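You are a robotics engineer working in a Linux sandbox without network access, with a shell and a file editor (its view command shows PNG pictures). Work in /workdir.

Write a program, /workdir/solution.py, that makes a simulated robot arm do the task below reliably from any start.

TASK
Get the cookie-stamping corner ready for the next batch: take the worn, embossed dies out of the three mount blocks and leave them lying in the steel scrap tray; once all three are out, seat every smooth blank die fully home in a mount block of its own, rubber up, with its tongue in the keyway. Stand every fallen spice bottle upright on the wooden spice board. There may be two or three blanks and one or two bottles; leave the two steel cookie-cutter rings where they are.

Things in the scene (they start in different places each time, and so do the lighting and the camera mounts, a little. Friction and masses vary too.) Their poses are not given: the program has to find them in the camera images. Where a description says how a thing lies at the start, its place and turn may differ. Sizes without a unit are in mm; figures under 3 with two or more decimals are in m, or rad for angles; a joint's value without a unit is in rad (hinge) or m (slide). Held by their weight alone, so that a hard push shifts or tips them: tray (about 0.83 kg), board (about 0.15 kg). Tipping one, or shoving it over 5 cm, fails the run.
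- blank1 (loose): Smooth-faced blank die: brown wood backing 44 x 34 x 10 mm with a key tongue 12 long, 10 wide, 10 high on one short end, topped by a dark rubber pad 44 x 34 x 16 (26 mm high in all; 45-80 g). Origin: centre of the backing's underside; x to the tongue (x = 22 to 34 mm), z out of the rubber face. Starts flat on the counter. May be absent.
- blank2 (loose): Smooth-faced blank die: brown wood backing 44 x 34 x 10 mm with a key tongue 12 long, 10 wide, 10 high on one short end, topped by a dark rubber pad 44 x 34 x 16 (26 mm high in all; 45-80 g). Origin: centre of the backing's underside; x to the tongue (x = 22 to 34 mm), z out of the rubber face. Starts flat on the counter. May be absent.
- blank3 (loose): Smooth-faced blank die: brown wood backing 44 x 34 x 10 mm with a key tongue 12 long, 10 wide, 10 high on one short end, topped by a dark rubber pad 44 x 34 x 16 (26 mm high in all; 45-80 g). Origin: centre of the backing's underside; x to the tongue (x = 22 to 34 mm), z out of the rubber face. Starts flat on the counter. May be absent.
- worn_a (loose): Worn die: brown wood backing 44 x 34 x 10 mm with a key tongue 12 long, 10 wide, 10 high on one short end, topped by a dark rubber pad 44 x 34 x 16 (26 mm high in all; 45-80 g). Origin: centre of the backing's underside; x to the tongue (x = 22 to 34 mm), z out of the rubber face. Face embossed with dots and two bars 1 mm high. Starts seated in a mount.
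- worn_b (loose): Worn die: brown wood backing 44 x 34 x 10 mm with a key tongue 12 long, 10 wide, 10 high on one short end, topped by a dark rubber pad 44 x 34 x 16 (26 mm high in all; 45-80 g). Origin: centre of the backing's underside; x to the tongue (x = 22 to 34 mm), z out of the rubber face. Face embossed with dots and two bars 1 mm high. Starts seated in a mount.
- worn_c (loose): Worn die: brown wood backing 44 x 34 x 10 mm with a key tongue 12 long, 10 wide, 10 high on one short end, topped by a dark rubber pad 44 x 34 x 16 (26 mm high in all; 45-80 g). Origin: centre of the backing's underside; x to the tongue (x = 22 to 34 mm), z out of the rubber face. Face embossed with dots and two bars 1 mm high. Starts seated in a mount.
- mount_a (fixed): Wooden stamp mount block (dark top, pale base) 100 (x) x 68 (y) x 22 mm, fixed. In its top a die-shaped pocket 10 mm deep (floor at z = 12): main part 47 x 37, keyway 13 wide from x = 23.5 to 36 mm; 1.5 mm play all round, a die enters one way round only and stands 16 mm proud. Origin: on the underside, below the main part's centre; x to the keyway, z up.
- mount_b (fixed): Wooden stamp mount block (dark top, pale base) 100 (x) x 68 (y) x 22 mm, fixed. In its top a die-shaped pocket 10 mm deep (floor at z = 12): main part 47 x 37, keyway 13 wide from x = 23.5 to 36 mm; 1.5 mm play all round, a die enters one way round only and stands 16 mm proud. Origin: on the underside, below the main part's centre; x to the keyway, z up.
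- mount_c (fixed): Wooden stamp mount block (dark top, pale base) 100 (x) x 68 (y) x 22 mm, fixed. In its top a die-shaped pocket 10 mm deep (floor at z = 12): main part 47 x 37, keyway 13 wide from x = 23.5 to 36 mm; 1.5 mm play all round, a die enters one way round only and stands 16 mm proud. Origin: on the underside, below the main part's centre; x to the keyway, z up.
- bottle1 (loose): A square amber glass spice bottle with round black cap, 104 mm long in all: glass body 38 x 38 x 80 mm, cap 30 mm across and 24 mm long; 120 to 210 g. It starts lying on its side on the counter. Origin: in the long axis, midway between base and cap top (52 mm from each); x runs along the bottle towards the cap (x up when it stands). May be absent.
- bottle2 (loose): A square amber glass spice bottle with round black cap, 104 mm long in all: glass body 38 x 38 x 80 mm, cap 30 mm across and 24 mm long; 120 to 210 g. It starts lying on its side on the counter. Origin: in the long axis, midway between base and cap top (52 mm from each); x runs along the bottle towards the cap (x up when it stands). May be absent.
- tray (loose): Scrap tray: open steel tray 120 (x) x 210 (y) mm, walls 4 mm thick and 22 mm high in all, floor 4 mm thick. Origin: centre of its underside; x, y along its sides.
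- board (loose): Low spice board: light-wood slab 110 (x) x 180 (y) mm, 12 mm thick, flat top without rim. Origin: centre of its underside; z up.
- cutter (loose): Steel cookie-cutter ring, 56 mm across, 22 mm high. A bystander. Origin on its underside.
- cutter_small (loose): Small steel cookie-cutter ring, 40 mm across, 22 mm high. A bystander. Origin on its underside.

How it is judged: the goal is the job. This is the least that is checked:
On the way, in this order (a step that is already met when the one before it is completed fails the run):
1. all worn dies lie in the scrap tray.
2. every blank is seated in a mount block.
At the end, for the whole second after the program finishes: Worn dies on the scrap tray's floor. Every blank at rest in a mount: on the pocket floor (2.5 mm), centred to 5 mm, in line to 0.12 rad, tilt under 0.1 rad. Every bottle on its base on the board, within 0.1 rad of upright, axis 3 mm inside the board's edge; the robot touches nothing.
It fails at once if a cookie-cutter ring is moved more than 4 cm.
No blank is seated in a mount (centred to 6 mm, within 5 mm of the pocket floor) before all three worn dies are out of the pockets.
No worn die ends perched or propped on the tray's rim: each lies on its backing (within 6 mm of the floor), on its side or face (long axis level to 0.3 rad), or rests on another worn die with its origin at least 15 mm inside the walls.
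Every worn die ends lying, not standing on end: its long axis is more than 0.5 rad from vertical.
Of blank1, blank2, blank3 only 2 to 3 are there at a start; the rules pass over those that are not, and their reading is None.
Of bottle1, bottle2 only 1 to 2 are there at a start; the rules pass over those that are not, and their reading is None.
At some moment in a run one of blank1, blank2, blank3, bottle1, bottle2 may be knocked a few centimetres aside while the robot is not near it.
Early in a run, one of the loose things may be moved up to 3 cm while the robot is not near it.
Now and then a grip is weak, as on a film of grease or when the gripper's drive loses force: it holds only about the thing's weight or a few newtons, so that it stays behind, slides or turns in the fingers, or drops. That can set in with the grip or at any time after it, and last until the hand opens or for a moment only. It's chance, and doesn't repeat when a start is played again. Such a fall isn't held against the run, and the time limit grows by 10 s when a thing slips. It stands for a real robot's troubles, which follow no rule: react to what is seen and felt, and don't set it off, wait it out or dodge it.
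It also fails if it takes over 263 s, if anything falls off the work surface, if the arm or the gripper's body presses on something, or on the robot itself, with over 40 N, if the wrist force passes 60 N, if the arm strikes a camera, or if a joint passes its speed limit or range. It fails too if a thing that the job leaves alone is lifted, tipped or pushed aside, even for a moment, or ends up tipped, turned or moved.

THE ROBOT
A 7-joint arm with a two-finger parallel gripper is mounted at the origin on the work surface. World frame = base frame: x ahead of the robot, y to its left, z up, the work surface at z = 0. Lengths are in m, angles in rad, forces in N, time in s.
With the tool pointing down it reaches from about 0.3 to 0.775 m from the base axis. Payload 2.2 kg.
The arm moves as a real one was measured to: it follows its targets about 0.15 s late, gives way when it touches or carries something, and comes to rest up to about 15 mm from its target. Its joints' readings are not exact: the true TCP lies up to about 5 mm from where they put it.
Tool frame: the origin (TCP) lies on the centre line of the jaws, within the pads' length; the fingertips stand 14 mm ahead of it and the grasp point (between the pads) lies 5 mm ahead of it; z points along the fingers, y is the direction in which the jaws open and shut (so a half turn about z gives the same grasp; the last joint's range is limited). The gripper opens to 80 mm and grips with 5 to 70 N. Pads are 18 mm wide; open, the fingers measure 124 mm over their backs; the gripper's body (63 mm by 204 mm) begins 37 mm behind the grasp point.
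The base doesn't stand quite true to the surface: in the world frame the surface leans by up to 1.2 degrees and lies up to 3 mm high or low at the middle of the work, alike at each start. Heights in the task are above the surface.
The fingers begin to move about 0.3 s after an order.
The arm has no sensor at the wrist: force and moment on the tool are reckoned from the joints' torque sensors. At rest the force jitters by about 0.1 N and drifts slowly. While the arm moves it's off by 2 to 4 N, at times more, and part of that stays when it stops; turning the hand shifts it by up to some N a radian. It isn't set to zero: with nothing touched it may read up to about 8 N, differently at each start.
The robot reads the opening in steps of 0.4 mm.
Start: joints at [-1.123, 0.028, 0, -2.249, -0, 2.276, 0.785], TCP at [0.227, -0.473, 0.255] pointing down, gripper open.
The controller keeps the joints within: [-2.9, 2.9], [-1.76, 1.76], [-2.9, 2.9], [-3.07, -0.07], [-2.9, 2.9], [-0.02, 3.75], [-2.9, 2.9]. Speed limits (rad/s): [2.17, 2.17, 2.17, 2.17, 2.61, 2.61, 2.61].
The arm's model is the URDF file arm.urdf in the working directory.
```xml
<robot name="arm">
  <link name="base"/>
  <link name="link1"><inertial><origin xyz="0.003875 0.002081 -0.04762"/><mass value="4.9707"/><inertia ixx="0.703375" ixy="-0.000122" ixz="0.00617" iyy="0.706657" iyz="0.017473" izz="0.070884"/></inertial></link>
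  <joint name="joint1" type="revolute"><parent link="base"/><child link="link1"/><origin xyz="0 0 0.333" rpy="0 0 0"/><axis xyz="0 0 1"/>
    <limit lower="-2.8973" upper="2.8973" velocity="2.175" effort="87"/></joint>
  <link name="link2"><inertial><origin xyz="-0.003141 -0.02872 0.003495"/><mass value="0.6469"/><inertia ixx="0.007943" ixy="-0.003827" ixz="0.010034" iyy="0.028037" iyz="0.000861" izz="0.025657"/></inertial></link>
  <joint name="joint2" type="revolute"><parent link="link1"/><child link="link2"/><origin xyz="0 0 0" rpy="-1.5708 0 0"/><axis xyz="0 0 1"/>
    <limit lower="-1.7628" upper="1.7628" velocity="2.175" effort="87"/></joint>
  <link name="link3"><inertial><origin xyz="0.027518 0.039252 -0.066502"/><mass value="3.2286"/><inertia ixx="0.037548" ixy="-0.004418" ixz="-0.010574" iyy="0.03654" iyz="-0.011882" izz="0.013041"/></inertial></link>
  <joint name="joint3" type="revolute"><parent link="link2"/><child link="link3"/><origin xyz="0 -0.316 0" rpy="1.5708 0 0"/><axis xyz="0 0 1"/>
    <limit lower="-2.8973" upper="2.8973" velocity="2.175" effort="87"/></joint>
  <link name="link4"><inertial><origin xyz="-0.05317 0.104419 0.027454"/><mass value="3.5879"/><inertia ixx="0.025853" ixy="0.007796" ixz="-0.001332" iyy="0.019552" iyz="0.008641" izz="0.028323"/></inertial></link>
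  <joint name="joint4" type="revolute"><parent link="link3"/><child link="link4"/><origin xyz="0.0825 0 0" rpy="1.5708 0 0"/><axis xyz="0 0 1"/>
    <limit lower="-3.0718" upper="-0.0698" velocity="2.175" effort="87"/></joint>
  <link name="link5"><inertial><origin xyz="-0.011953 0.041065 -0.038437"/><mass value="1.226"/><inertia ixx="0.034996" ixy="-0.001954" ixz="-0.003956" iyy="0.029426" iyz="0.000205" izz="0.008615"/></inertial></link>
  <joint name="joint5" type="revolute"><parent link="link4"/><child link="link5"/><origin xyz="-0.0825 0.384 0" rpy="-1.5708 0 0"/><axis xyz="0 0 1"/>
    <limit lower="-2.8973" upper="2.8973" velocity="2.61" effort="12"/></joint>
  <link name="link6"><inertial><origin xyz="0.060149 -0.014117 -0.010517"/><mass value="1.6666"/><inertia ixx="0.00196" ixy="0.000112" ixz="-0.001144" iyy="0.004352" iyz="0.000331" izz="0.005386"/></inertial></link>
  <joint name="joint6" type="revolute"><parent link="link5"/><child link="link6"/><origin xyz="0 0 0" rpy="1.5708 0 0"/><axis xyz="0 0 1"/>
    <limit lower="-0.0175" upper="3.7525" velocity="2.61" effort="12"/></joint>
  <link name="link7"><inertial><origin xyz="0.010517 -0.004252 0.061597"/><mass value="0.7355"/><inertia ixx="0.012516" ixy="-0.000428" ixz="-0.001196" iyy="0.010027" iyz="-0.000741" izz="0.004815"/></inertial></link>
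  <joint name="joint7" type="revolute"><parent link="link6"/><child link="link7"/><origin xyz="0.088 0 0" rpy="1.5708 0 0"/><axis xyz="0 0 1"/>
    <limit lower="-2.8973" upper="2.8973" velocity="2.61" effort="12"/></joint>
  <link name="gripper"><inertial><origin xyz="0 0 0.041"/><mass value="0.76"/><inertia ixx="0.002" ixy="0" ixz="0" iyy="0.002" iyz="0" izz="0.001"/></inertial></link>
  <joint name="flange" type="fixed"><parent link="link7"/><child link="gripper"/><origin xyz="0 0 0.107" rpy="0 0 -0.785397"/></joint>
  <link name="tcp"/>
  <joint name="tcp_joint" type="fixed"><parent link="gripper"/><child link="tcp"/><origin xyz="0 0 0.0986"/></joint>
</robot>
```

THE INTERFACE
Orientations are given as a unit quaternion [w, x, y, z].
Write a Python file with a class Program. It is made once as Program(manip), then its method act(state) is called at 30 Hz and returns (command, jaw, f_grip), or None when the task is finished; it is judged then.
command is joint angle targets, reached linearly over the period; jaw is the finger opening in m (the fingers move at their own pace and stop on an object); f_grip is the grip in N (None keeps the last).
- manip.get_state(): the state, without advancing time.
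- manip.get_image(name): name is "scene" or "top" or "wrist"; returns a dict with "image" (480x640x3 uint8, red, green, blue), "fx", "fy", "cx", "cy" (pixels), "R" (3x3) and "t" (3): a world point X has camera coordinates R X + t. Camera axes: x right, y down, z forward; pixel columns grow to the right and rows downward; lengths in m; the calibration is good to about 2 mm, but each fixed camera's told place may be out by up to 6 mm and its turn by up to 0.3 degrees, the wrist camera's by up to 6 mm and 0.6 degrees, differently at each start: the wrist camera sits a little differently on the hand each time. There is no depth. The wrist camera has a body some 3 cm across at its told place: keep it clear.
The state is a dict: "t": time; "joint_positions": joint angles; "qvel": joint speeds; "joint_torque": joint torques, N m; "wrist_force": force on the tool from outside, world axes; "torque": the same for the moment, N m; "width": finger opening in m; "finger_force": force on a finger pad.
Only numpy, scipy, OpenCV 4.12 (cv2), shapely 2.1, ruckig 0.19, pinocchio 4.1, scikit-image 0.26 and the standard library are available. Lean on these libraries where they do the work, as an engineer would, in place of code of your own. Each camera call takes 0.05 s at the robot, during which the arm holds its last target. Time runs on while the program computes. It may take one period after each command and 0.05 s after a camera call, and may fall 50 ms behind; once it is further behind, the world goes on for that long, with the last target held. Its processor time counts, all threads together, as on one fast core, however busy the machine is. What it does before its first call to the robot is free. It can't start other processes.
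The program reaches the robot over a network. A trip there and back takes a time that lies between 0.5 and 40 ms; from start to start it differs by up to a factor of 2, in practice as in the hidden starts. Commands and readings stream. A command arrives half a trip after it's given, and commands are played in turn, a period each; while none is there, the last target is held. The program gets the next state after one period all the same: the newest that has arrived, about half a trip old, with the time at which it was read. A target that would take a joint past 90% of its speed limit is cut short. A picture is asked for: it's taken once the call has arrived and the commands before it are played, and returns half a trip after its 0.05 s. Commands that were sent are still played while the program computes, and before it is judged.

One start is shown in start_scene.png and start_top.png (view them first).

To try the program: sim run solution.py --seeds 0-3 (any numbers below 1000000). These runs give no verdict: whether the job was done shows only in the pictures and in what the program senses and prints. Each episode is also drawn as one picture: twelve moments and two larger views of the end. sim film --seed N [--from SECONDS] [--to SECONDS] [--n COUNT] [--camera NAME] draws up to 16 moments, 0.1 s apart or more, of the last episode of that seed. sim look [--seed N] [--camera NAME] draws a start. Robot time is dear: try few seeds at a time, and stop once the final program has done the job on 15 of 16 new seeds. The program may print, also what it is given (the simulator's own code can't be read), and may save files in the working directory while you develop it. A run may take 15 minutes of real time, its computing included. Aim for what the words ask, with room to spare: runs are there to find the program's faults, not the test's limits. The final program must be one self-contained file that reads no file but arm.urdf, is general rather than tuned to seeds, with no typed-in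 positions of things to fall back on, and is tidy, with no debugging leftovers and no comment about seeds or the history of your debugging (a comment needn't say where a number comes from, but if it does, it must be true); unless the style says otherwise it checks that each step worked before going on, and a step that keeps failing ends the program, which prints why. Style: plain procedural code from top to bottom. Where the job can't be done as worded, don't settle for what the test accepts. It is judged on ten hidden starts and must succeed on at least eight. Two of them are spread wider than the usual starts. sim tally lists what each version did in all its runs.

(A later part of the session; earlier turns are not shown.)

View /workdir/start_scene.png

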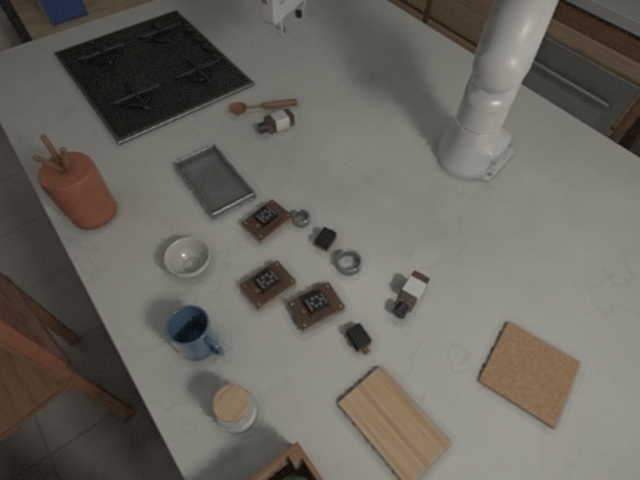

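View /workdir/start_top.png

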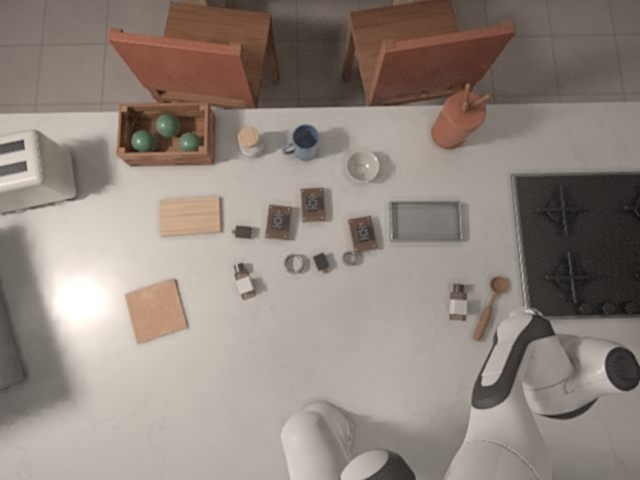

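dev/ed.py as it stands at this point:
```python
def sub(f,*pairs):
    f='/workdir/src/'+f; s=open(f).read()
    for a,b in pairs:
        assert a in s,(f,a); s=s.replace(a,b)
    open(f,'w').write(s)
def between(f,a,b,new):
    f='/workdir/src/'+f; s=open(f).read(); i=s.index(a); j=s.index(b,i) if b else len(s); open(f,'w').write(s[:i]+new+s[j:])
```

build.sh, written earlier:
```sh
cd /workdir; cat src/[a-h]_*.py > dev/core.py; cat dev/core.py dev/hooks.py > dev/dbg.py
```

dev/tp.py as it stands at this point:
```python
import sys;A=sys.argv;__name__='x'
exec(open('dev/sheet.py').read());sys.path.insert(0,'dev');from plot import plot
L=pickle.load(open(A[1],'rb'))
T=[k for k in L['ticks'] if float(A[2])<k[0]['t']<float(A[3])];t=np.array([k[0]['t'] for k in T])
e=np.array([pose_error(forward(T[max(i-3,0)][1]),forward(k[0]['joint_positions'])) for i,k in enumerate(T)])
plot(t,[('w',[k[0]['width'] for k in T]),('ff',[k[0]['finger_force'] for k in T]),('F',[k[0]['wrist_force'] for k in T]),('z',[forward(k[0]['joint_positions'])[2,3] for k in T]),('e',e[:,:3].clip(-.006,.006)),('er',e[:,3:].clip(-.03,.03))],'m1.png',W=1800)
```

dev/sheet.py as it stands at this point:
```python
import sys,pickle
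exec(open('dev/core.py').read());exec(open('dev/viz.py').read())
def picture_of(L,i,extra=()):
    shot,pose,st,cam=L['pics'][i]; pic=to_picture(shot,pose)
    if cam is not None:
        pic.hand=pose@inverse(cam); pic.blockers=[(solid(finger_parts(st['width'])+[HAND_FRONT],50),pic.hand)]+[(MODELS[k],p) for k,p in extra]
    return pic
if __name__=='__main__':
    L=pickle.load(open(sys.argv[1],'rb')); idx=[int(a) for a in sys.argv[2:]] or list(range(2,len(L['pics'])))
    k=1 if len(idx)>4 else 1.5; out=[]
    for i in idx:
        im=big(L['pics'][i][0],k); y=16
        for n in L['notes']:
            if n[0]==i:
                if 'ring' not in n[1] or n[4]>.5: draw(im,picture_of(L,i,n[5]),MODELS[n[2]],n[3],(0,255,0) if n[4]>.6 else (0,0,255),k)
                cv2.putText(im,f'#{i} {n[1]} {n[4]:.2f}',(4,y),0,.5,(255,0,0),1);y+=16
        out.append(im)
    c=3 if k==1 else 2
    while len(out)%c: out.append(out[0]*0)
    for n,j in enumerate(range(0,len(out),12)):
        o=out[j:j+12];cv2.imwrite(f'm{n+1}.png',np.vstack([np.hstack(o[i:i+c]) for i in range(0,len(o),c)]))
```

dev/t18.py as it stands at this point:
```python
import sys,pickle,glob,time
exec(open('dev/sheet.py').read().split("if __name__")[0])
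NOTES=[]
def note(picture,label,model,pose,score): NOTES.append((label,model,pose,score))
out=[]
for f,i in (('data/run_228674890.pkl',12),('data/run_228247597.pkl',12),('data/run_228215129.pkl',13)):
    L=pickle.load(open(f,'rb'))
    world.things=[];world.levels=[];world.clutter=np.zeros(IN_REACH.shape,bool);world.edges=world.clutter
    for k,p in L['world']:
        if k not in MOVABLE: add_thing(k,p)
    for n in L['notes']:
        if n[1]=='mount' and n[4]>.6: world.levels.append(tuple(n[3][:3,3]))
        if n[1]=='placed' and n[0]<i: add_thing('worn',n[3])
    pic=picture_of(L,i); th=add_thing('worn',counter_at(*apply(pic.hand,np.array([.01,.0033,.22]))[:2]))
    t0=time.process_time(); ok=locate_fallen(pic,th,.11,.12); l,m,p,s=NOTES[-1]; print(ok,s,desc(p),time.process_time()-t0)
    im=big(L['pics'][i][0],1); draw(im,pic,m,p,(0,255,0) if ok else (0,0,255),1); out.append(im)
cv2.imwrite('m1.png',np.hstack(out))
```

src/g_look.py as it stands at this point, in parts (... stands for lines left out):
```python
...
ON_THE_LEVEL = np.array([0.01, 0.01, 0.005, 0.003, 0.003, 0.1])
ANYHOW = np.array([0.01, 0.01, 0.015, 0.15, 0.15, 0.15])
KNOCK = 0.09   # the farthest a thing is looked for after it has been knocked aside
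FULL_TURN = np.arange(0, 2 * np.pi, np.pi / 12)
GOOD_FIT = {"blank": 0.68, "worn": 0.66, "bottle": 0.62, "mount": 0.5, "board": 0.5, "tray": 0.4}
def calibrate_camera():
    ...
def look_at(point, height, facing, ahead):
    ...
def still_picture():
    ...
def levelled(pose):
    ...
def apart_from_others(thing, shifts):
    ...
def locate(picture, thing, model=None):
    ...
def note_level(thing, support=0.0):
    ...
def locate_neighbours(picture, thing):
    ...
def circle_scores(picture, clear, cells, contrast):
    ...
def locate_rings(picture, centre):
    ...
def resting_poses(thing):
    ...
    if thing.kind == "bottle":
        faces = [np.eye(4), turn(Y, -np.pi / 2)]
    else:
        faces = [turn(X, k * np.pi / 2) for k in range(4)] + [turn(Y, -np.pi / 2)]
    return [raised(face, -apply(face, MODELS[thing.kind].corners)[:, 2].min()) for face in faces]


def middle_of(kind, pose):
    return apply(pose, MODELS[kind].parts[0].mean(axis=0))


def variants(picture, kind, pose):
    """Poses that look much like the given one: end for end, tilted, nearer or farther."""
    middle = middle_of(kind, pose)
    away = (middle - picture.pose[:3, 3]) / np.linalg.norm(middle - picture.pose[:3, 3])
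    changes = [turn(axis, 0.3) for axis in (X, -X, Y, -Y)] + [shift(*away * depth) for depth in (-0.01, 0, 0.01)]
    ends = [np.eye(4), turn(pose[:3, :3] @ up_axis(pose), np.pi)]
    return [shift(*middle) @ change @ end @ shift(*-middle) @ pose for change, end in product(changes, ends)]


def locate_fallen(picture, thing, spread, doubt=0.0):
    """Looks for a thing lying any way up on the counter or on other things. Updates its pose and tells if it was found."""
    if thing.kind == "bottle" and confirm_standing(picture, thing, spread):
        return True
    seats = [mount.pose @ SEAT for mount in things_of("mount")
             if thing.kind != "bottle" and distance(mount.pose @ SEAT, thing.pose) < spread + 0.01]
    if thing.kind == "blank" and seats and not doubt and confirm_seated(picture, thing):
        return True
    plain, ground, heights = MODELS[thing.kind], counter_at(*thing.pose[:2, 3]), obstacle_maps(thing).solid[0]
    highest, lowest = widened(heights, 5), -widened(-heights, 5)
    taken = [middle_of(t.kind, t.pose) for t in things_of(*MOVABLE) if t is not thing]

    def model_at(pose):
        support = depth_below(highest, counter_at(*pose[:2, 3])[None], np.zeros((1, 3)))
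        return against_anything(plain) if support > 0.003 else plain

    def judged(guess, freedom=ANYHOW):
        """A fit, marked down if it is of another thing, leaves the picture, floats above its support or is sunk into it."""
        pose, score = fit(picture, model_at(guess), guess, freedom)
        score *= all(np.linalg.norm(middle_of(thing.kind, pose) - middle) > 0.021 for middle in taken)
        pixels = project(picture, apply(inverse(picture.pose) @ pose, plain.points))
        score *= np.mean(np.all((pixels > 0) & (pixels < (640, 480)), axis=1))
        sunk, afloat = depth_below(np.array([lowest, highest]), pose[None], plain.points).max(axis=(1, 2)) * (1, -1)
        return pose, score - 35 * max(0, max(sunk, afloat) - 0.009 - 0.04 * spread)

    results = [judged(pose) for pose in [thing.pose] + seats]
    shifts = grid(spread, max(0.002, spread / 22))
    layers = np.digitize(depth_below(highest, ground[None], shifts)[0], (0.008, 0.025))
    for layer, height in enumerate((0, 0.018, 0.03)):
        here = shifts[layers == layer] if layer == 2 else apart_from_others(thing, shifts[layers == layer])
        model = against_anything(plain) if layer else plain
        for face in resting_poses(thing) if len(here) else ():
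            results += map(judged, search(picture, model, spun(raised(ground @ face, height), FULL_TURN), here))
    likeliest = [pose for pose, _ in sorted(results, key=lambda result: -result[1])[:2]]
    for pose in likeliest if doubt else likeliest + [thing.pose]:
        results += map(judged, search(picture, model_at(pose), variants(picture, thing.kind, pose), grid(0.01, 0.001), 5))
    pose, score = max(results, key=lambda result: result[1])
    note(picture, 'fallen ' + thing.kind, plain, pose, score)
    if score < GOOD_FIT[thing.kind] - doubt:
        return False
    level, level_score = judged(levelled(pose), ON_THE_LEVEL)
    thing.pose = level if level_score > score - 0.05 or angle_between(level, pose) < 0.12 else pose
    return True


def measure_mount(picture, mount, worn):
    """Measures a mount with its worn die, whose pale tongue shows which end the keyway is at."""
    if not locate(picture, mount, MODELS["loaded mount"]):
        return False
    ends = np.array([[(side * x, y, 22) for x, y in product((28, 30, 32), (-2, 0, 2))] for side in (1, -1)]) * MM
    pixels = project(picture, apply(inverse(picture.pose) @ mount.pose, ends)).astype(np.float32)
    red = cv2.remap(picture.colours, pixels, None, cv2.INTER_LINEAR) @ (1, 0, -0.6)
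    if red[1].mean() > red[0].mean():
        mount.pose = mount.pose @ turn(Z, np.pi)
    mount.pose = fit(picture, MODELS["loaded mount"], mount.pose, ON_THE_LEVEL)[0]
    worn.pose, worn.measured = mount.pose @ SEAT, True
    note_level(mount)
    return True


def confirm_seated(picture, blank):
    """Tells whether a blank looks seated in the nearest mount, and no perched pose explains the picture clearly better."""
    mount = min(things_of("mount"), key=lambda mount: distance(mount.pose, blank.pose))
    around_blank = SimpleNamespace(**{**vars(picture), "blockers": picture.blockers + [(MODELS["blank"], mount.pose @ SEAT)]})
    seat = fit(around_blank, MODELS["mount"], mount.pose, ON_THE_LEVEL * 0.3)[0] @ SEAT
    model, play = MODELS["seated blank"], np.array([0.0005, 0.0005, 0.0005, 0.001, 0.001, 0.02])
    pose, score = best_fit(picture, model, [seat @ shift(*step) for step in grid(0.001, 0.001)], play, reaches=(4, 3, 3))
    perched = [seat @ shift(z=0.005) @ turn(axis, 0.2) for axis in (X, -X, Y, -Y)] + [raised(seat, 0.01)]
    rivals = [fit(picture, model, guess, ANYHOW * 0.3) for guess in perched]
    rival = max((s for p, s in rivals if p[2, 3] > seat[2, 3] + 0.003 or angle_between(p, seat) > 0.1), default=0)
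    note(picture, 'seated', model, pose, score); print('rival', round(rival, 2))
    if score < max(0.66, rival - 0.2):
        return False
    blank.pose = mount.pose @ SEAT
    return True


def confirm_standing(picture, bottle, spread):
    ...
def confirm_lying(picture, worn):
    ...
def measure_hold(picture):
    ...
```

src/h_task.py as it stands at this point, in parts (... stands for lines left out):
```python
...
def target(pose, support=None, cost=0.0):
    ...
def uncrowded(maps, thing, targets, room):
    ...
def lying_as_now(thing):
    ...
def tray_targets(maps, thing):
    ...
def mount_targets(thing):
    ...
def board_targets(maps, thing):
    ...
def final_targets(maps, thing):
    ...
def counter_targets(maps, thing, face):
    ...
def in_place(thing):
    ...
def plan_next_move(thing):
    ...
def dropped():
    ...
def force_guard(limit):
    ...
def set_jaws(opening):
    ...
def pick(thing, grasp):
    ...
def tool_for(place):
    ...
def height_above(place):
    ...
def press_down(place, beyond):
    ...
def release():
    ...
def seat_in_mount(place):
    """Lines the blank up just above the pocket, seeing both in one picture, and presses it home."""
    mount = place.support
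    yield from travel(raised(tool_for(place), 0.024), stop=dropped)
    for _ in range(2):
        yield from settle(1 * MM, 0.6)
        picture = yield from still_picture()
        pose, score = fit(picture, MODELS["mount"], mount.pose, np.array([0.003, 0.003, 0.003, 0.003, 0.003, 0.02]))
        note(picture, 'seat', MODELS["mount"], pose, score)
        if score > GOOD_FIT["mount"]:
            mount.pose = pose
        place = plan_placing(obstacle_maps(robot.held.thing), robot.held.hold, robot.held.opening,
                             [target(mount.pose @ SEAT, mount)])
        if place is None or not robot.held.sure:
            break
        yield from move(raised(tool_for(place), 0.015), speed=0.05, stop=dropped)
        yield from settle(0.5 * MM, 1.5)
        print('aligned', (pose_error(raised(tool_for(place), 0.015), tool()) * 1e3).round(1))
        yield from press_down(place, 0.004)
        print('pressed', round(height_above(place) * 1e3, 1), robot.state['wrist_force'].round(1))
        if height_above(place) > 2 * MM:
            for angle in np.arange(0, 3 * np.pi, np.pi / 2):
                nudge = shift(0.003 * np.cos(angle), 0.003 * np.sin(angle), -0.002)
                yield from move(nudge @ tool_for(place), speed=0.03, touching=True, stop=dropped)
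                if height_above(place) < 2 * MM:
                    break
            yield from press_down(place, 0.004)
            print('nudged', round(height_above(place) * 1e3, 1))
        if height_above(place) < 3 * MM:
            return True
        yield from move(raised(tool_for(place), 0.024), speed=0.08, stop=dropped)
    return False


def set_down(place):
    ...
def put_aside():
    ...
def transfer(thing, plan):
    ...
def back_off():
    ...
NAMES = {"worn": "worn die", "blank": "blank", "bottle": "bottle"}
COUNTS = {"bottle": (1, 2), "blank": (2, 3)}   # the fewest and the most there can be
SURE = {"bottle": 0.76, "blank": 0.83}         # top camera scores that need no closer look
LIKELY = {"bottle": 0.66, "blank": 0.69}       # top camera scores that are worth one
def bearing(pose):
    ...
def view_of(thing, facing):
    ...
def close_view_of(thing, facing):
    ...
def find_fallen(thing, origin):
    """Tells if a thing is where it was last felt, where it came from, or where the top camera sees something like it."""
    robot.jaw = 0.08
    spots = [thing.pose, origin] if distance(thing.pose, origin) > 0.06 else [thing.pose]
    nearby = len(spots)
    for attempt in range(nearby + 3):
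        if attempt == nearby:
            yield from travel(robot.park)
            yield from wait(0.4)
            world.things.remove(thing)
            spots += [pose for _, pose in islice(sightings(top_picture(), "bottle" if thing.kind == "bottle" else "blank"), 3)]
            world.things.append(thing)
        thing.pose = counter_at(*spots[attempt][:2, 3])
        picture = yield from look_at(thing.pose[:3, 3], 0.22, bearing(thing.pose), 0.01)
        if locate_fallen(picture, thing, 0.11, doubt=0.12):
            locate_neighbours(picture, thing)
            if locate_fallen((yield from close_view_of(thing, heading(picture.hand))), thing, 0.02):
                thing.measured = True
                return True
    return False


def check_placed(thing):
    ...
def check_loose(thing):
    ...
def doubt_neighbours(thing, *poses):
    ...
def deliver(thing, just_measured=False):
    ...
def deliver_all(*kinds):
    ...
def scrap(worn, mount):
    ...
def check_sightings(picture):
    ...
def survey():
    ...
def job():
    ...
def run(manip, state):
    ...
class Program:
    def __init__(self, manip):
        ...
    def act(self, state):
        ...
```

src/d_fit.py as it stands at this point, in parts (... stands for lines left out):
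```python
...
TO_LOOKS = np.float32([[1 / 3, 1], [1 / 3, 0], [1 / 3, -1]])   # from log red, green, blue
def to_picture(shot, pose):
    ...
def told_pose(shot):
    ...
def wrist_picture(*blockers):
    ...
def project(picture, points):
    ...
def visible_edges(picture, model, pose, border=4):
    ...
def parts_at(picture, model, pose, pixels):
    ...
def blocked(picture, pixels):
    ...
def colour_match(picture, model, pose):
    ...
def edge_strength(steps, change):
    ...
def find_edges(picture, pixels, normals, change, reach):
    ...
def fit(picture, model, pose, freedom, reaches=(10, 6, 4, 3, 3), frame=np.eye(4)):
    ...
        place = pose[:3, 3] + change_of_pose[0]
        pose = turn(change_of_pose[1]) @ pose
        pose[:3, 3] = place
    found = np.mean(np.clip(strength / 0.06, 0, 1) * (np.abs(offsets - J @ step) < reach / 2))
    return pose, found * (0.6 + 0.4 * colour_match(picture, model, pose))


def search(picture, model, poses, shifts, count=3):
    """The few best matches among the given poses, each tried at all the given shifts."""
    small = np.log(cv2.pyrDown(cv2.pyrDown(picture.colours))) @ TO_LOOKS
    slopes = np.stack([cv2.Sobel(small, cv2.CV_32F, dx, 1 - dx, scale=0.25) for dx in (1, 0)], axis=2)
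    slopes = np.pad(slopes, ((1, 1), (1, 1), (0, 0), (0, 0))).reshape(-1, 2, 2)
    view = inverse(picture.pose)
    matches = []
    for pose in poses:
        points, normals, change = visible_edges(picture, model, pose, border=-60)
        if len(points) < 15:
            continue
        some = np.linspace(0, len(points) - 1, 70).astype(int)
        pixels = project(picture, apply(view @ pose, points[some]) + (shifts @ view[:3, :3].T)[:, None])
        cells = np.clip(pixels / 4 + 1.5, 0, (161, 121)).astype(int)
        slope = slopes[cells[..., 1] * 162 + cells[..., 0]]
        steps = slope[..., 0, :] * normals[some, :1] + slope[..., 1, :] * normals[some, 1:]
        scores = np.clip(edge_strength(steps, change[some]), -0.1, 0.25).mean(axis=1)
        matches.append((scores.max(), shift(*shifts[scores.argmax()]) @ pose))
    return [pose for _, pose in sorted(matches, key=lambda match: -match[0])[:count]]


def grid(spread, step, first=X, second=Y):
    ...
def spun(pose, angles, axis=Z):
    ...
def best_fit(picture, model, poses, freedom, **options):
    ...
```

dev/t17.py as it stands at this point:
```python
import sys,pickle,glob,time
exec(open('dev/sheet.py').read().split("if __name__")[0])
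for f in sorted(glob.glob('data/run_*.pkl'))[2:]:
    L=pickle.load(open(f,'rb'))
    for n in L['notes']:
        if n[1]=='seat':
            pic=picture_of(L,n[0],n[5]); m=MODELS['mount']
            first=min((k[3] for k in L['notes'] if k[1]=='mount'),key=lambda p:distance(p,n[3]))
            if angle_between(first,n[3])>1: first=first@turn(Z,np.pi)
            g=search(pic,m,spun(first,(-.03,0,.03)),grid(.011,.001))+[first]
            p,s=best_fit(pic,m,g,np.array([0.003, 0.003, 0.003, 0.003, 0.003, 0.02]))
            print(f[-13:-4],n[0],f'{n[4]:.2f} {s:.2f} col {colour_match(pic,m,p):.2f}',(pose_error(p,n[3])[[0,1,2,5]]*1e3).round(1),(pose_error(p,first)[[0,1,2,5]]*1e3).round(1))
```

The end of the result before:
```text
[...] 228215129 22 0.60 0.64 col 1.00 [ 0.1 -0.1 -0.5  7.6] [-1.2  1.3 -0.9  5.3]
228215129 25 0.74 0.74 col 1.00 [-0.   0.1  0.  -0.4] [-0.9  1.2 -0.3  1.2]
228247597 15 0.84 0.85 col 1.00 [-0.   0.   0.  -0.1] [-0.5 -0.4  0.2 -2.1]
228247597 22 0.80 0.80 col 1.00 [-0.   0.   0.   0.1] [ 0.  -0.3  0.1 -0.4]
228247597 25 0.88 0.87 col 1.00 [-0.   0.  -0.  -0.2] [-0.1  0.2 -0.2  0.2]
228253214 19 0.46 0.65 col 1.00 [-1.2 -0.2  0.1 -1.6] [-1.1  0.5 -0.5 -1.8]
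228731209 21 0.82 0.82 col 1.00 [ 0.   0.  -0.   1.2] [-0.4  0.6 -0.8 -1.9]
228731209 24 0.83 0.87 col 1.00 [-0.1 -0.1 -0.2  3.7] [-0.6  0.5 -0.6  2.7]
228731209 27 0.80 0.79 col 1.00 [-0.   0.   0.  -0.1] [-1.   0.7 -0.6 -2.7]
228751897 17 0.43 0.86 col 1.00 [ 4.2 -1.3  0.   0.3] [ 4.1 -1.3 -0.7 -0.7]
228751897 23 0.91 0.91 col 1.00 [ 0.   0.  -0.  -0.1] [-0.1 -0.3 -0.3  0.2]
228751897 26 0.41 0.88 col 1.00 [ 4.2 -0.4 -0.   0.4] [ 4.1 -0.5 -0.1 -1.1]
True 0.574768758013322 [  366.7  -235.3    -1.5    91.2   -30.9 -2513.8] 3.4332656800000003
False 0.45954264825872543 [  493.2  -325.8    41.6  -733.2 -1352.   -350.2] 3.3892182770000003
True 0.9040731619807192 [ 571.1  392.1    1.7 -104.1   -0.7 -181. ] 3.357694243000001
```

```bash
cd /workdir; export OMP_NUM_THREADS=1; cat > dev/t19.py <<'EOF'
import sys,pickle,glob,time
exec(open('dev/sheet.py').read().split("if __name__")[0])
out=[]
for f,i,px,faces in (('data/run_228674890.pkl',12,(252,107),[2]),('data/run_228247597.pkl',12,(455,215),[0,1,3]),('data/run_228247597.pkl',12,(475,145),[0])):
    L=pickle.load(open(f,'rb')); pic=picture_of(L,i); world.levels=[]
    ray=pic.pose[:3,:3]@np.r_[(px-pic.centre)/pic.focal,1]; c=pic.pose[:3,3]+ray*(0.03-pic.pose[2,3])/ray[2]
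    m=MODELS['worn']; res=[]
    for model in (m,against_anything(m)):
      for k in faces:
        face=resting_poses(Thing(kind='worn'))[k]
        for tilt in [np.eye(4)]+[turn(a,.5) for a in (X,-X,Y,-Y)]:
            g=search(pic,model,spun(shift(c[0],c[1],.012)@face@tilt,FULL_TURN),grid(.024,.002),3)
            res+=[(*fit(pic,model,fit(pic,model,p,ANYHOW)[0],ANYHOW),model is m,np.allclose(tilt,np.eye(4))) for p in g]
    res.sort(key=lambda r:-r[1])
    for r in res[:4]+[r for r in res if r[3]][:2]: print(round(r[1],2),desc(r[0]),r[2:])
    im=big(L['pics'][i][0],1); draw(im,pic,m,res[0][0],(0,255,0),1); out.append(im); print()
cv2.imwrite('m1.png',np.hstack(out))
EOF
python dev/t19.py
```

View /workdir/m1.png

```text
1.0 [  533.1  -240.1    28.9  2956.4    80.1 -2630.8] (False, False)
0.99 [  532.9  -240.     30.1  3102.8    49.3 -2627.2] (False, True)
0.99 [  532.9  -240.     30.1  3099.8    50.9 -2627.7] (False, True)
0.97 [  532.6  -240.2    30.5  3073.3   221.9 -2646.8] (False, False)
0.99 [  532.9  -240.     30.1  3102.8    49.3 -2627.2] (False, True)
0.99 [  532.9  -240.     30.1  3099.8    50.9 -2627.7] (False, True)

0.97 [  493.2  -309.     20.4   534.1  -441.  -1757.3] (False, False)
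0.97 [  493.7  -309.     21.1   549.6  -443.2 -1759. ] (False, False)
0.79 [  493.4  -309.     20.3   549.   -436.5 -1756.1] (True, False)
0.77 [  493.   -308.9    19.5   539.6  -427.3 -1753. ] (True, False)
0.54 [  482.   -306.8    13.     13.2  -350.4 -1652.5] (True, True)
0.53 [  481.8  -306.6    13.      9.1  -341.1 -1662.5] (False, True)

0.91 [ 517.9 -326.9    6.4  -14.     7.6  766.4] (False, False)
0.9 [ 517.7 -327.     6.4  -12.7   15.8  765.5] (False, True)
0.83 [  517.1  -326.1     6.7   -31.8   -15.2 -2391.9] (False, False)
0.83 [  518.4  -327.6     6.5    44.4   -13.  -2371.6] (False, True)
0.9 [ 517.7 -327.     6.4  -12.7   15.8  765.5] (False, True)
0.83 [  518.4  -327.6     6.5    44.4   -13.  -2371.6] (False, True)
```

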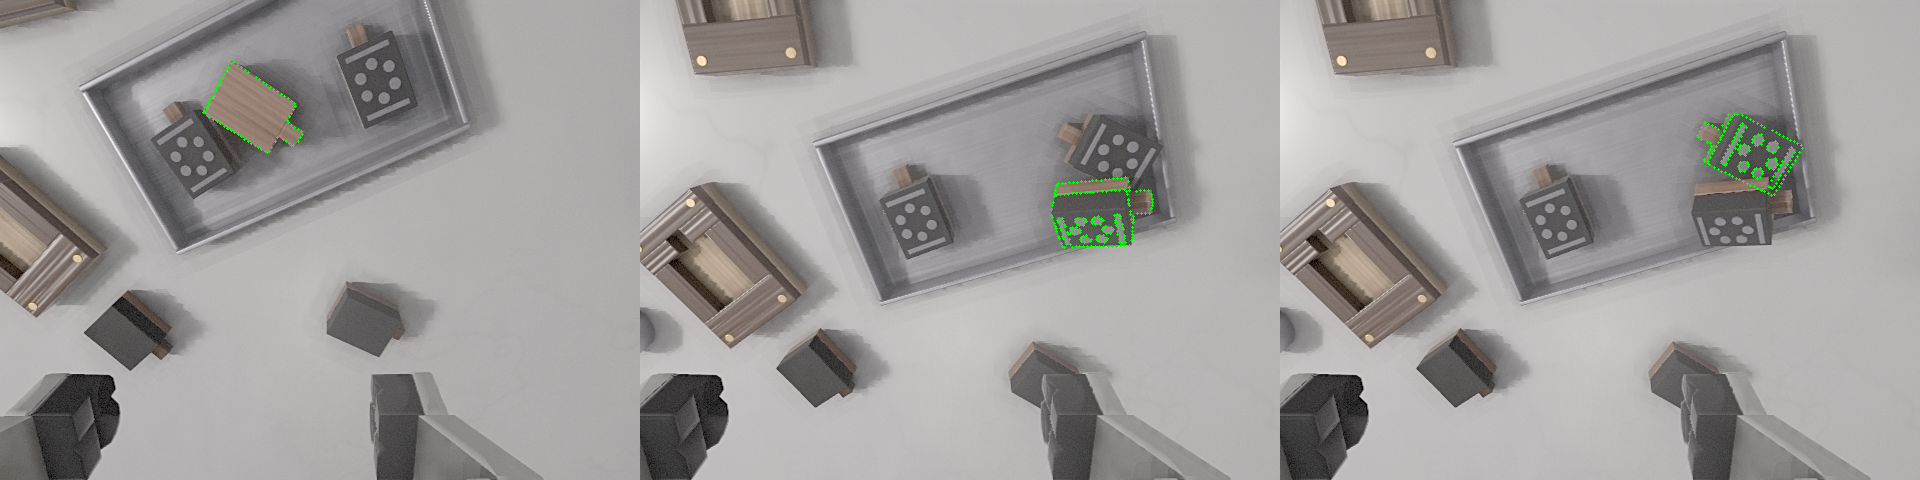

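```bash
cd /workdir/dev; export OMP_NUM_THREADS=1; python - <<'EOF'
from ed import *
between('g_look.py','def middle_of','def measure_mount','''def middle_of(kind, pose):
    return apply(pose, MODELS[kind].parts[0].mean(axis=0))


def variants(picture, kind, pose):
    """Poses that look much like the given one: end for end, tilted, nearer or farther."""
    middle = middle_of(kind, pose)
    away = (middle - picture.pose[:3, 3]) / np.linalg.norm(middle - picture.pose[:3, 3])
    changes = [turn(axis, 0.3) for axis in (X, -X, Y, -Y)] + [shift(*away * depth) for depth in (-0.01, 0, 0.01)]
    ends = [np.eye(4), turn(pose[:3, :3] @ up_axis(pose), np.pi)]
    return [shift(*middle) @ change @ end @ shift(*-middle) @ pose for change, end in product(changes, ends)]


def locate_fallen(picture, thing, spread, rough=False):
    """Looks for a thing lying any way up on the counter or on other things. Updates its pose and tells if it was found.

    A rough look is content with a poorer fit, which a closer look then has to bear out.
    """
    seats = [mount.pose @ SEAT for mount in things_of("mount")
             if thing.kind != "bottle" and distance(mount.pose @ SEAT, thing.pose) < spread + 0.01]
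    if thing.kind == "bottle" and confirm_standing(picture, thing, spread):
        return True
    if thing.kind == "blank" and seats and not rough and confirm_seated(picture, thing):
        return True
    plain, ground, heights = MODELS[thing.kind], counter_at(*thing.pose[:2, 3]), obstacle_maps(thing).solid[0]
    highest, lowest = widened(heights, 5), -widened(-heights, 5)
    taken = [middle_of(t.kind, t.pose) for t in things_of(*MOVABLE) if t is not thing]

    def model_at(pose):
        support = depth_below(highest, counter_at(*pose[:2, 3])[None], np.zeros((1, 3)))
        return against_anything(plain) if support > 0.002 else plain

    def judged(guess, freedom=ANYHOW):
        """A fit, marked down if it is of another thing, leaves the picture, floats above its support or is sunk into it."""
        pose, score = fit(picture, model_at(guess), guess, freedom)
        score *= all(np.linalg.norm(middle_of(thing.kind, pose) - middle) > 0.019 for middle in taken)
        pixels = project(picture, apply(inverse(picture.pose) @ pose, plain.points))
        score *= np.mean(np.all((pixels > 0) & (pixels < (640, 480)), axis=1))
        sunk, afloat = depth_below(np.array([lowest, highest]), pose[None], plain.points).max(axis=(1, 2)) * (1, -1)
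        return pose, score - np.clip(35 * (max(sunk, afloat) - 0.009 - 0.04 * spread), 0, 0.3)

    def sweep(faces, height, shifts):
        model = against_anything(plain) if height else plain
        return [judged(guess) for face in faces if len(shifts)
                for guess in search(picture, model, spun(raised(ground @ face, height), FULL_TURN), shifts)]

    def refined(poses):
        return [judged(guess) for pose in poses for guess in
                search(picture, model_at(pose), variants(picture, thing.kind, pose), grid(0.01, 0.001), 5)]

    shifts = grid(spread, max(0.002, spread / 22))
    layers = np.digitize(depth_below(highest, ground[None], shifts)[0], (0.002, 0.008, 0.025))
    results = [judged(pose) for pose in [thing.pose] + seats] + ([] if rough else refined([thing.pose]))
    for layer, height in enumerate((0, 0.004, 0.018, 0.03)):
        here = shifts[layers == layer]
        results += sweep(resting_poses(thing), height, here if layer == 3 else apart_from_others(thing, here))
    results += refined([pose for pose, _ in best_of(results, 2)])
    if rough and best_of(results)[0][1] < 0.8:
        leaning = [turn(axis, 0.55) @ face for face, axis in product(resting_poses(thing), (X, -X, Y, -Y))]
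        results += sweep(leaning, 0.015, shifts[layers > 0])
        results += refined([pose for pose, _ in best_of(results, 2)])
    pose, score = best_of(results)[0]
    note(picture, 'fallen ' + thing.kind, plain, pose, score)
    if score < (0.58 if rough else 0.69):
        return False
    level, level_score = judged(levelled(pose), ON_THE_LEVEL)
    thing.pose = level if level_score > score - 0.05 or angle_between(level, pose) < 0.12 else pose
    return True


def refit_mount(picture, mount):
    """A measured mount's pose and score in a new picture; it seems to shift by some mm when the hand turns."""
    model, freedom = MODELS["mount"], np.array([0.003, 0.003, 0.003, 0.003, 0.003, 0.02])
    pose, _ = best_fit(picture, model, search(picture, model, [mount.pose], grid(0.011, 0.001)) + [mount.pose], freedom)
    return best_fit(picture, model, [pose @ shift(x * MM) for x in (-1.3, 0, 1.3)], freedom, reaches=(4, 3, 3))


''')
sub('g_look.py',('''fit(around_blank, MODELS["mount"], mount.pose, ON_THE_LEVEL * 0.3)[0] @ SEAT''','refit_mount(around_blank, mount)[0] @ SEAT'))
sub('h_task.py',('''fit(picture, MODELS["mount"], mount.pose, np.array([0.003, 0.003, 0.003, 0.003, 0.003, 0.02]))''','refit_mount(picture, mount)'),
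("0.11, doubt=0.12)","0.11, rough=True)"))
sub('d_fit.py',
('''        matches.append((scores.max(), shift(*shifts[scores.argmax()]) @ pose))
    return [pose for _, pose in sorted(matches, key=lambda match: -match[0])[:count]]
''','''        matches.append((shift(*shifts[scores.argmax()]) @ pose, scores.max()))
    return [pose for pose, _ in best_of(matches, count)]
'''),
('''def search(''','''def best_of(results, count=1):
    """The best few of (pose, score) pairs."""
    return sorted(results, key=lambda result: -result[1])[:count]


def search('''))
EOF
cd ..; sh dev/build.sh; sed -i 's/,.11,.12)/,.11,True)/' dev/t18.py; python dev/t18.py; python - <<'EOF'
s=open('dev/t17.py').read()
i=s.index("            g=search"); j=s.index("            print(f[-13")
s=s[:i]+"            p,s=refit_mount(pic,Thing(pose=first))\n            if s<.75 or abs(s-n[4])>.05:\n    "+s[j:]
open('dev/t17.py','w').write(s)
EOF
python dev/t17.py; cat dev/t10.py; python dev/t11.py $(ls data/run_*.pkl | tail -13) | grep -v rival
```

```text
True 1.0 [  533.   -239.9    29.9  3117.1    44.9 -2626. ] 3.817903645
True 0.9731182795698925 [  493.7  -309.     20.9   553.3  -442.4 -1759.8] 9.408357612
True 0.9479768786127167 [ 571.3  393.8    1.   -37.6   -3.5 -181.8] 3.921959346999998
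226314103 20 0.72 0.71 col 1.00 [-0.   0.   0.  -0.3] [ 0.8 -0.4 -0.1 -2.1]
226516910 20 0.73 0.74 col 1.00 [-0.   0.  -0.  -0.5] [-0.2  0.8 -0.4 -0.4]
226520138 15 0.75 0.74 col 1.00 [ 0.   0.  -0.1  0.6] [ 0.3 -0.5 -0.5  1.6]
226520138 18 0.68 0.68 col 1.00 [-0.   0.  -0.   0.1] [-0.2 -0.6  0.1  0.9]
226831400 26 0.70 0.70 col 1.00 [-0.   0.   0.1  0.4] [ 1.   0.6 -0.   4.2]
227708015 19 0.45 0.66 col 1.00 [-1.2 -0.2  0.1 -1.4] [-1.   0.5 -0.6 -3.9]
228215129 19 0.51 0.74 col 1.00 [-1.2  0.2  0.  -0.6] [-0.7  1.1 -0.9 -3.2]
228215129 22 0.60 0.70 col 1.00 [ 0.7 -0.1  0.  -0.3] [-0.7  1.3 -0.4 -2.5]
228253214 19 0.46 0.62 col 1.00 [-1.2 -0.2  0.1 -0.3] [-1.1  0.5 -0.6 -0.5]
228751897 17 0.43 0.85 col 1.00 [ 4.2 -1.3 -0.   1.8] [ 4.1 -1.3 -0.8  0.8]
228751897 26 0.41 0.87 col 1.00 [ 4.2 -0.3 -0.   2.1] [ 4.1 -0.4 -0.1  0.5]
import sys,glob,time;__name__='x'
exec(open('dev/sheet.py').read())
def note(p,l,m,pose,s): print('  ',l,round(s,2),None if pose is None else desc(pose)[:3],end='')
for f in sorted(glob.glob('data/run_*.pkl'))[2:]:
    L=pickle.load(open(f,'rb'));world.things=[];world.levels=[]
    for k,p in L['world']:
        if k in('mount','board'): t=add_thing(k,p);world.levels.append(p[:3,3])
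    for i,label,name,pose,score,bl in L['notes']:
        pic=picture_of(L,i,bl)
        if label=='seated': print(f[-8:],i,round(score,2),end='');confirm_seated(pic,Thing(kind='blank',pose=pose))
        elif name=='bottle' and label!='hold':
            print(f[-8:],i,label,round(score,2),'colour',round(colour_match(pic,MODELS[name],pose),2),int(pose[2,3]*1e3),end='');b=Thing(kind='bottle',pose=pose);print(confirm_standing(pic,b,.1 if label[0]=='f' else .016))
0 226999090 9 worn high old 0.71 new 0.94 fallen worn True [ 700.1  -90.    18.4 -447.5  -31.1  -87.1] 3.7s
1 226999090 10 worn close old 0.43 new 0.98 fallen worn True [ 699.8  -87.3   19.6 -441.   -45.3  -83.1] 1.6s
2 226999090 12 worn high old 0.47 new 0.57 fallen worn False [ 422.9 -150.7    0.3   -0.9   -1.6    0. ] 7.4s
3 226999090 13 worn high old 0.41 new 0.59 fallen worn True [ 455.4   94.9   -3.4   -1.     1.6 2056.5] 7.4s
4 226999090 14 worn high old 0.48 new 0.53 fallen worn False [ 152.2 -527.4    0.1   -0.9   -1.6    0. ] 2.9s
5 227024115 4 worn high old 0.93 new 0.99 fallen worn True [  680.8   268.9    25.2 -3140.6     0.4 -3070.8] 3.4s
6 227024115 5 worn close old 0.58 new 0.85 fallen worn True [  676.9   270.4    24.9 -3140.4     0.  -3065.8] 1.8s
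7 227024115 8 worn high old 0.94 new 1.00 fallen worn True [  680.3   260.3    19.9 -3140.5     0.4 -3084.6] 3.4s
8 227024115 9 worn close old 0.57 new 0.88 fallen worn True [  681.4   264.3    24.3 -3122.8  -164.8 -3087.7] 1.8s
9 227024115 11 worn high old 0.94 new 0.94 fallen worn True [  680.9   260.7    21.4 -3140.6     0.3 -3089.3] 3.5s
10 227024115 12 worn close old 0.52 new 0.87 fallen worn True [  681.4   264.3    24.3 -3119.1  -163.8 -3087.2] 1.8s
11 227024115 14 worn high old 0.48 new 0.68 fallen worn True [ 460.7  -24.4   -5.1   -0.9   -0.8 -486.9] 5.7s
12 227024115 15 worn high old 0.46 new 0.55 fallen worn False [ 423.7 -505.5    1.3   -1.    -0.4    0. ] 6.1s
13 227024115 16 worn high old 0.64 new 0.88 fallen worn True [ 494.2  122.4    4.5    1.2    0.3 3054.1] 3.7s
14 227024115 17 worn close old 0.40 new 0.76 fallen worn True [496.1 125.   10.3  -1.6  -0.7 -77.7] 1.6s
15 227099861 21 blank high old 0.98 new 0.98 fallen blank True [ 653.6  120.2   17.1   -4.    -1.  -544. ] 2.4s
16 227099861 22 blank close old 0.95 new 0.97 fallen blank True [ 652.6  122.1   18.6   -4.1   -1.  -549.1] 1.0s
17 227099861 34 bottle high old 0.99 new 0.99 fallen bottle True [ 438.7  299.1   17.     1.7    3.7 1728.7] 1.4s
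18 227099861 35 bottle close old 0.95 new 0.96 fallen bottle True [ 437.   300.2   16.2    2.     3.9 1731.9] 0.7s
19 227538528 19 blank high old 0.93 new 0.93 fallen blank True [  359.1    31.9    26.2 -3139.2    -2.5 -2100. ] 2.0s
20 227538528 20 blank close old 1.00 new 1.00 fallen blank True [  358.     38.     24.8 -3139.3    -2.4 -2099.1] 1.0s
21 227699363 4 worn high old 0.95 new 0.93 fallen worn True [  671.8   281.1    24.3 -3136.9    -0.4 -3057.9] 3.3s
22 227699363 5 worn close old 0.83 new 0.85 fallen worn True [  670.8   283.     24.3 -3110.   -271.9 -3057.3] 1.3s
23 227708015 9 worn high old 0.95 new 0.95 fallen worn True [ 700.7  -88.3   17.9 -408.1  -55.5 -133.2] 3.6s
24 227708015 10 worn close old 0.96 new 0.97 fallen worn True [ 700.1  -85.6   18.8 -395.8  -60.5 -131.2] 1.5s
25 227708015 22 blank high old 0.54 new 0.90 fallen blank True [571.7 -10.6   7.3  -2.8  -0.1 295.2] 2.4s
26 227708015 23 blank high old 0.53 new 0.73 fallen blank True [ 573.3  -21.5   10.2   66.7  290.7 1874.3] 4.3s
27 227708015 25 blank high old 0.49 new 0.56 fallen blank False [ 422.9 -151.6    0.4   -2.9   -0.9    0. ] 5.1s
28 227708015 26 blank high old 0.58 new 0.67 fallen blank True [  485.3   348.7    55.  -2852.4   -25.5  1463.4] 4.5s
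29 227708015 27 blank high old 0.49 new 0.32 fallen blank False [348.7 265.1  -0.9  -2.9  -0.9   0. ] 3.6s
30 227778899 19 blank high old 0.98 new 0.97 fallen blank True [ 633.2 -138.5    0.5   -3.1    0.9   36.4] 2.4s
31 227778899 22 blank high old 1.00 new 1.00 fallen blank True [  504.8   106.6    -0.3     2.9    -2.  -2822.9] 2.3s
32 227778899 23 blank close old 0.92 new 0.92 fallen blank True [  503.9   109.1    -2.2     3.     -2.2 -2824.1] 1.0s
33 227778899 30 bottle high old 1.00 new 1.00 fallen bottle True [ 362.8  192.1   17.7    0.7    3.7 1490.8] 1.3s
34 227778899 31 bottle close old 0.98 new 0.98 fallen bottle True [ 360.9  194.3   17.     0.8    3.5 1494.4] 0.7s
35 227778899 34 bottle high old 0.99 new 0.40 fallen bottle False [564.  189.5  -0.7  -3.4   1.1  -0. ] 3.5s
36 227778899 35 bottle close old 0.95 new 0.96 fallen bottle True [ 417.   198.    17.6    3.6    0.3 2914. ] 0.7s
37 228215129 13 worn high old 0.98 new 0.95 fallen worn True [ 571.5  394.6    1.    -3.2   -1.  -190.2] 3.6s
38 228215129 14 worn close old 0.95 new 0.88 fallen worn True [ 568.1  396.4    0.2   -3.1   -1.3 -184.3] 1.5s
39 228215129 17 blank high old 0.97 new 0.98 fallen blank True [  503.7    62.8    -1.1     3.     -1.3 -2610. ] 2.4s
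40 228215129 18 blank close old 0.85 new 0.85 fallen blank True [  502.2    67.6    -1.2     3.3    -1.3 -2605.9] 1.0s
41 228215129 29 bottle high old 0.69 new 0.57 fallen bottle False [ 653.  -118.3    0.8   -3.2   -0.4    0. ] 3.3s
42 228215129 30 bottle high old 0.54 new 0.70 fallen bottle True [  665.7  -177.7    63.5 -3131.3 -1324.2   209.6] 3.1s
43 228215129 32 bottle high old 0.56 new 0.57 fallen bottle False [ 651.  -117.8    0.8   -3.2   -0.4    0. ] 3.3s
44 228215129 33 bottle close old 0.53 new 0.48 fallen bottle False [620.2 -48.6   0.6  -3.2  -0.4   0. ] 0.7s
45 228215129 34 bottle high old 0.56 new 0.54 fallen bottle False [728.7 106.2   0.1  -3.2  -0.4   0. ] 2.6s
46 228215129 35 bottle close old 0.45 new 0.30 fallen bottle False [664.5 138.9  -0.   -3.2  -0.4   0. ] 0.7s
47 228215129 36 bottle high old 0.04 new 0.17 fallen bottle False [ 166.7 -508.4    1.9   -3.2   -0.4    0. ] 1.6s
48 228247597 12 worn high old 0.88 new 0.89 fallen worn True [ 517.8 -326.6    6.5   -2.9    1.7  762. ] 3.3s
49 228247597 13 worn close old 0.90 new 0.54 fallen worn False [ 517.8 -326.6    6.5   -2.9    1.7  762. ] 1.6s
50 228247597 18 blank high old 0.87 new 0.89 fallen blank True [  513.    -39.4    22.2     2.5    -1.8 -2220.3] 2.4s
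51 228247597 19 blank close old 0.95 new 0.95 fallen blank True [  512.3   -36.6    21.      2.6    -1.7 -2217.7] 1.0s
52 228247597 29 bottle high old 0.86 new 0.87 fallen bottle True [381.4 372.3  15.9  -3.5   0.3 334.4] 1.4s
53 228247597 30 bottle close old 0.78 new 0.79 fallen bottle True [379.5 374.3  16.1  -3.1   0.4 334.9] 0.7s
54 228247597 32 bottle high old 0.85 new 0.85 fallen bottle True [378.7 319.2  14.1  -2.8   1.9 802.4] 1.3s
55 228247597 33 bottle close old 0.88 new 0.88 fallen bottle True [377.4 321.8  15.9  -2.5   1.9 800.5] 0.7s
56 228253214 9 worn high old 0.93 new 0.93 fallen worn True [ 699.   -87.4   16.1 -366.6  -11.1 -194.5] 3.6s
57 228253214 10 worn close old 0.95 new 0.95 fallen worn True [ 698.7  -84.7   17.6 -361.2  -19.1 -190. ] 1.5s
58 228253214 22 blank high old 0.95 new 0.96 fallen blank True [571.5  -9.4   9.6  -3.3  -0.1 296.1] 2.4s
59 228253214 26 bottle high old 0.33 new 0.53 fallen bottle False [480.2 141.9  -0.4  -3.1  -1.1   0. ] 2.6s
60 228253214 27 bottle high old 0.30 new 0.35 fallen bottle False [ 355.4 -397.9    1.1   -3.1   -1.1    0. ] 1.6s
61 228253214 29 bottle high old 0.89 new 0.89 fallen bottle True [379.1 296.5  15.4  -2.9  -1.3 -20.5] 1.4s
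62 228253214 30 bottle close old 0.84 new 0.84 fallen bottle True [376.2 298.3  15.3  -2.8  -1.  -21.5] 0.7s
63 228674890 12 worn high old 0.39 new 1.00 fallen worn True [  533.   -239.6    29.5 -3139.     -0.4 -2627.3] 3.4s
64 228674890 13 worn high old 0.66 new 0.43 fallen worn False [693.2  47.8   0.1  -2.8  -1.    0. ] 7.0s
65 228674890 14 worn close old 0.61 new 0.64 fallen worn False [685.9   5.5   0.2  -2.8  -1.    0. ] 1.8s
66 228674890 16 worn high old 0.48 new 0.49 fallen worn False [513.1  59.3  -0.1  -2.8  -1.    0. ] 6.6s
67 228674890 17 worn high old 0.60 new 0.52 fallen worn False [ 409.2 -491.2    1.3   -2.8   -1.     0. ] 2.7s
68 228674890 18 worn close old 0.63 new 0.57 fallen worn False [ 290.  -463.     1.1   -2.8   -1.     0. ] 1.4s
69 228674890 19 worn high old 0.57 new 0.40 fallen worn False [332.3 354.6  -1.1  -2.8  -1.    0. ] 2.7s
70 228674890 20 worn close old 0.54 new 0.52 fallen worn False [309.1 401.1  -1.3  -2.8  -1.    0. ] 1.4s
71 228731209 13 worn high old 0.99 new 0.98 fallen worn True [572.1 412.6   3.1  -4.1  -0.8 -86.4] 3.6s
72 228731209 14 worn close old 0.95 new 0.95 fallen worn True [569.1 413.8   1.1  -4.2  -1.4 -83.3] 1.5s
73 228731209 19 blank high old 0.97 new 0.97 fallen blank True [  482.6     4.7     0.8     0.4    -3.6 -1628.6] 2.4s
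74 228731209 20 blank close old 1.00 new 1.00 fallen blank True [  480.8     9.3    -0.8     0.6    -3.6 -1625.7] 1.0s
75 228751897 19 blank high old 0.89 new 0.88 fallen blank True [ 633.5 -163.9   17.9   39.3  214.4 -310.5] 2.4s
76 228751897 20 blank close old 0.89 new 0.89 fallen blank True [ 634.7 -162.9   16.3   -1.7 -185.7 2828.2] 1.3s
77 228751897 28 blank high old 0.97 new 0.97 fallen blank True [ 628.6  121.7    9.6    9.9 -166.2 -103.7] 2.5s
```

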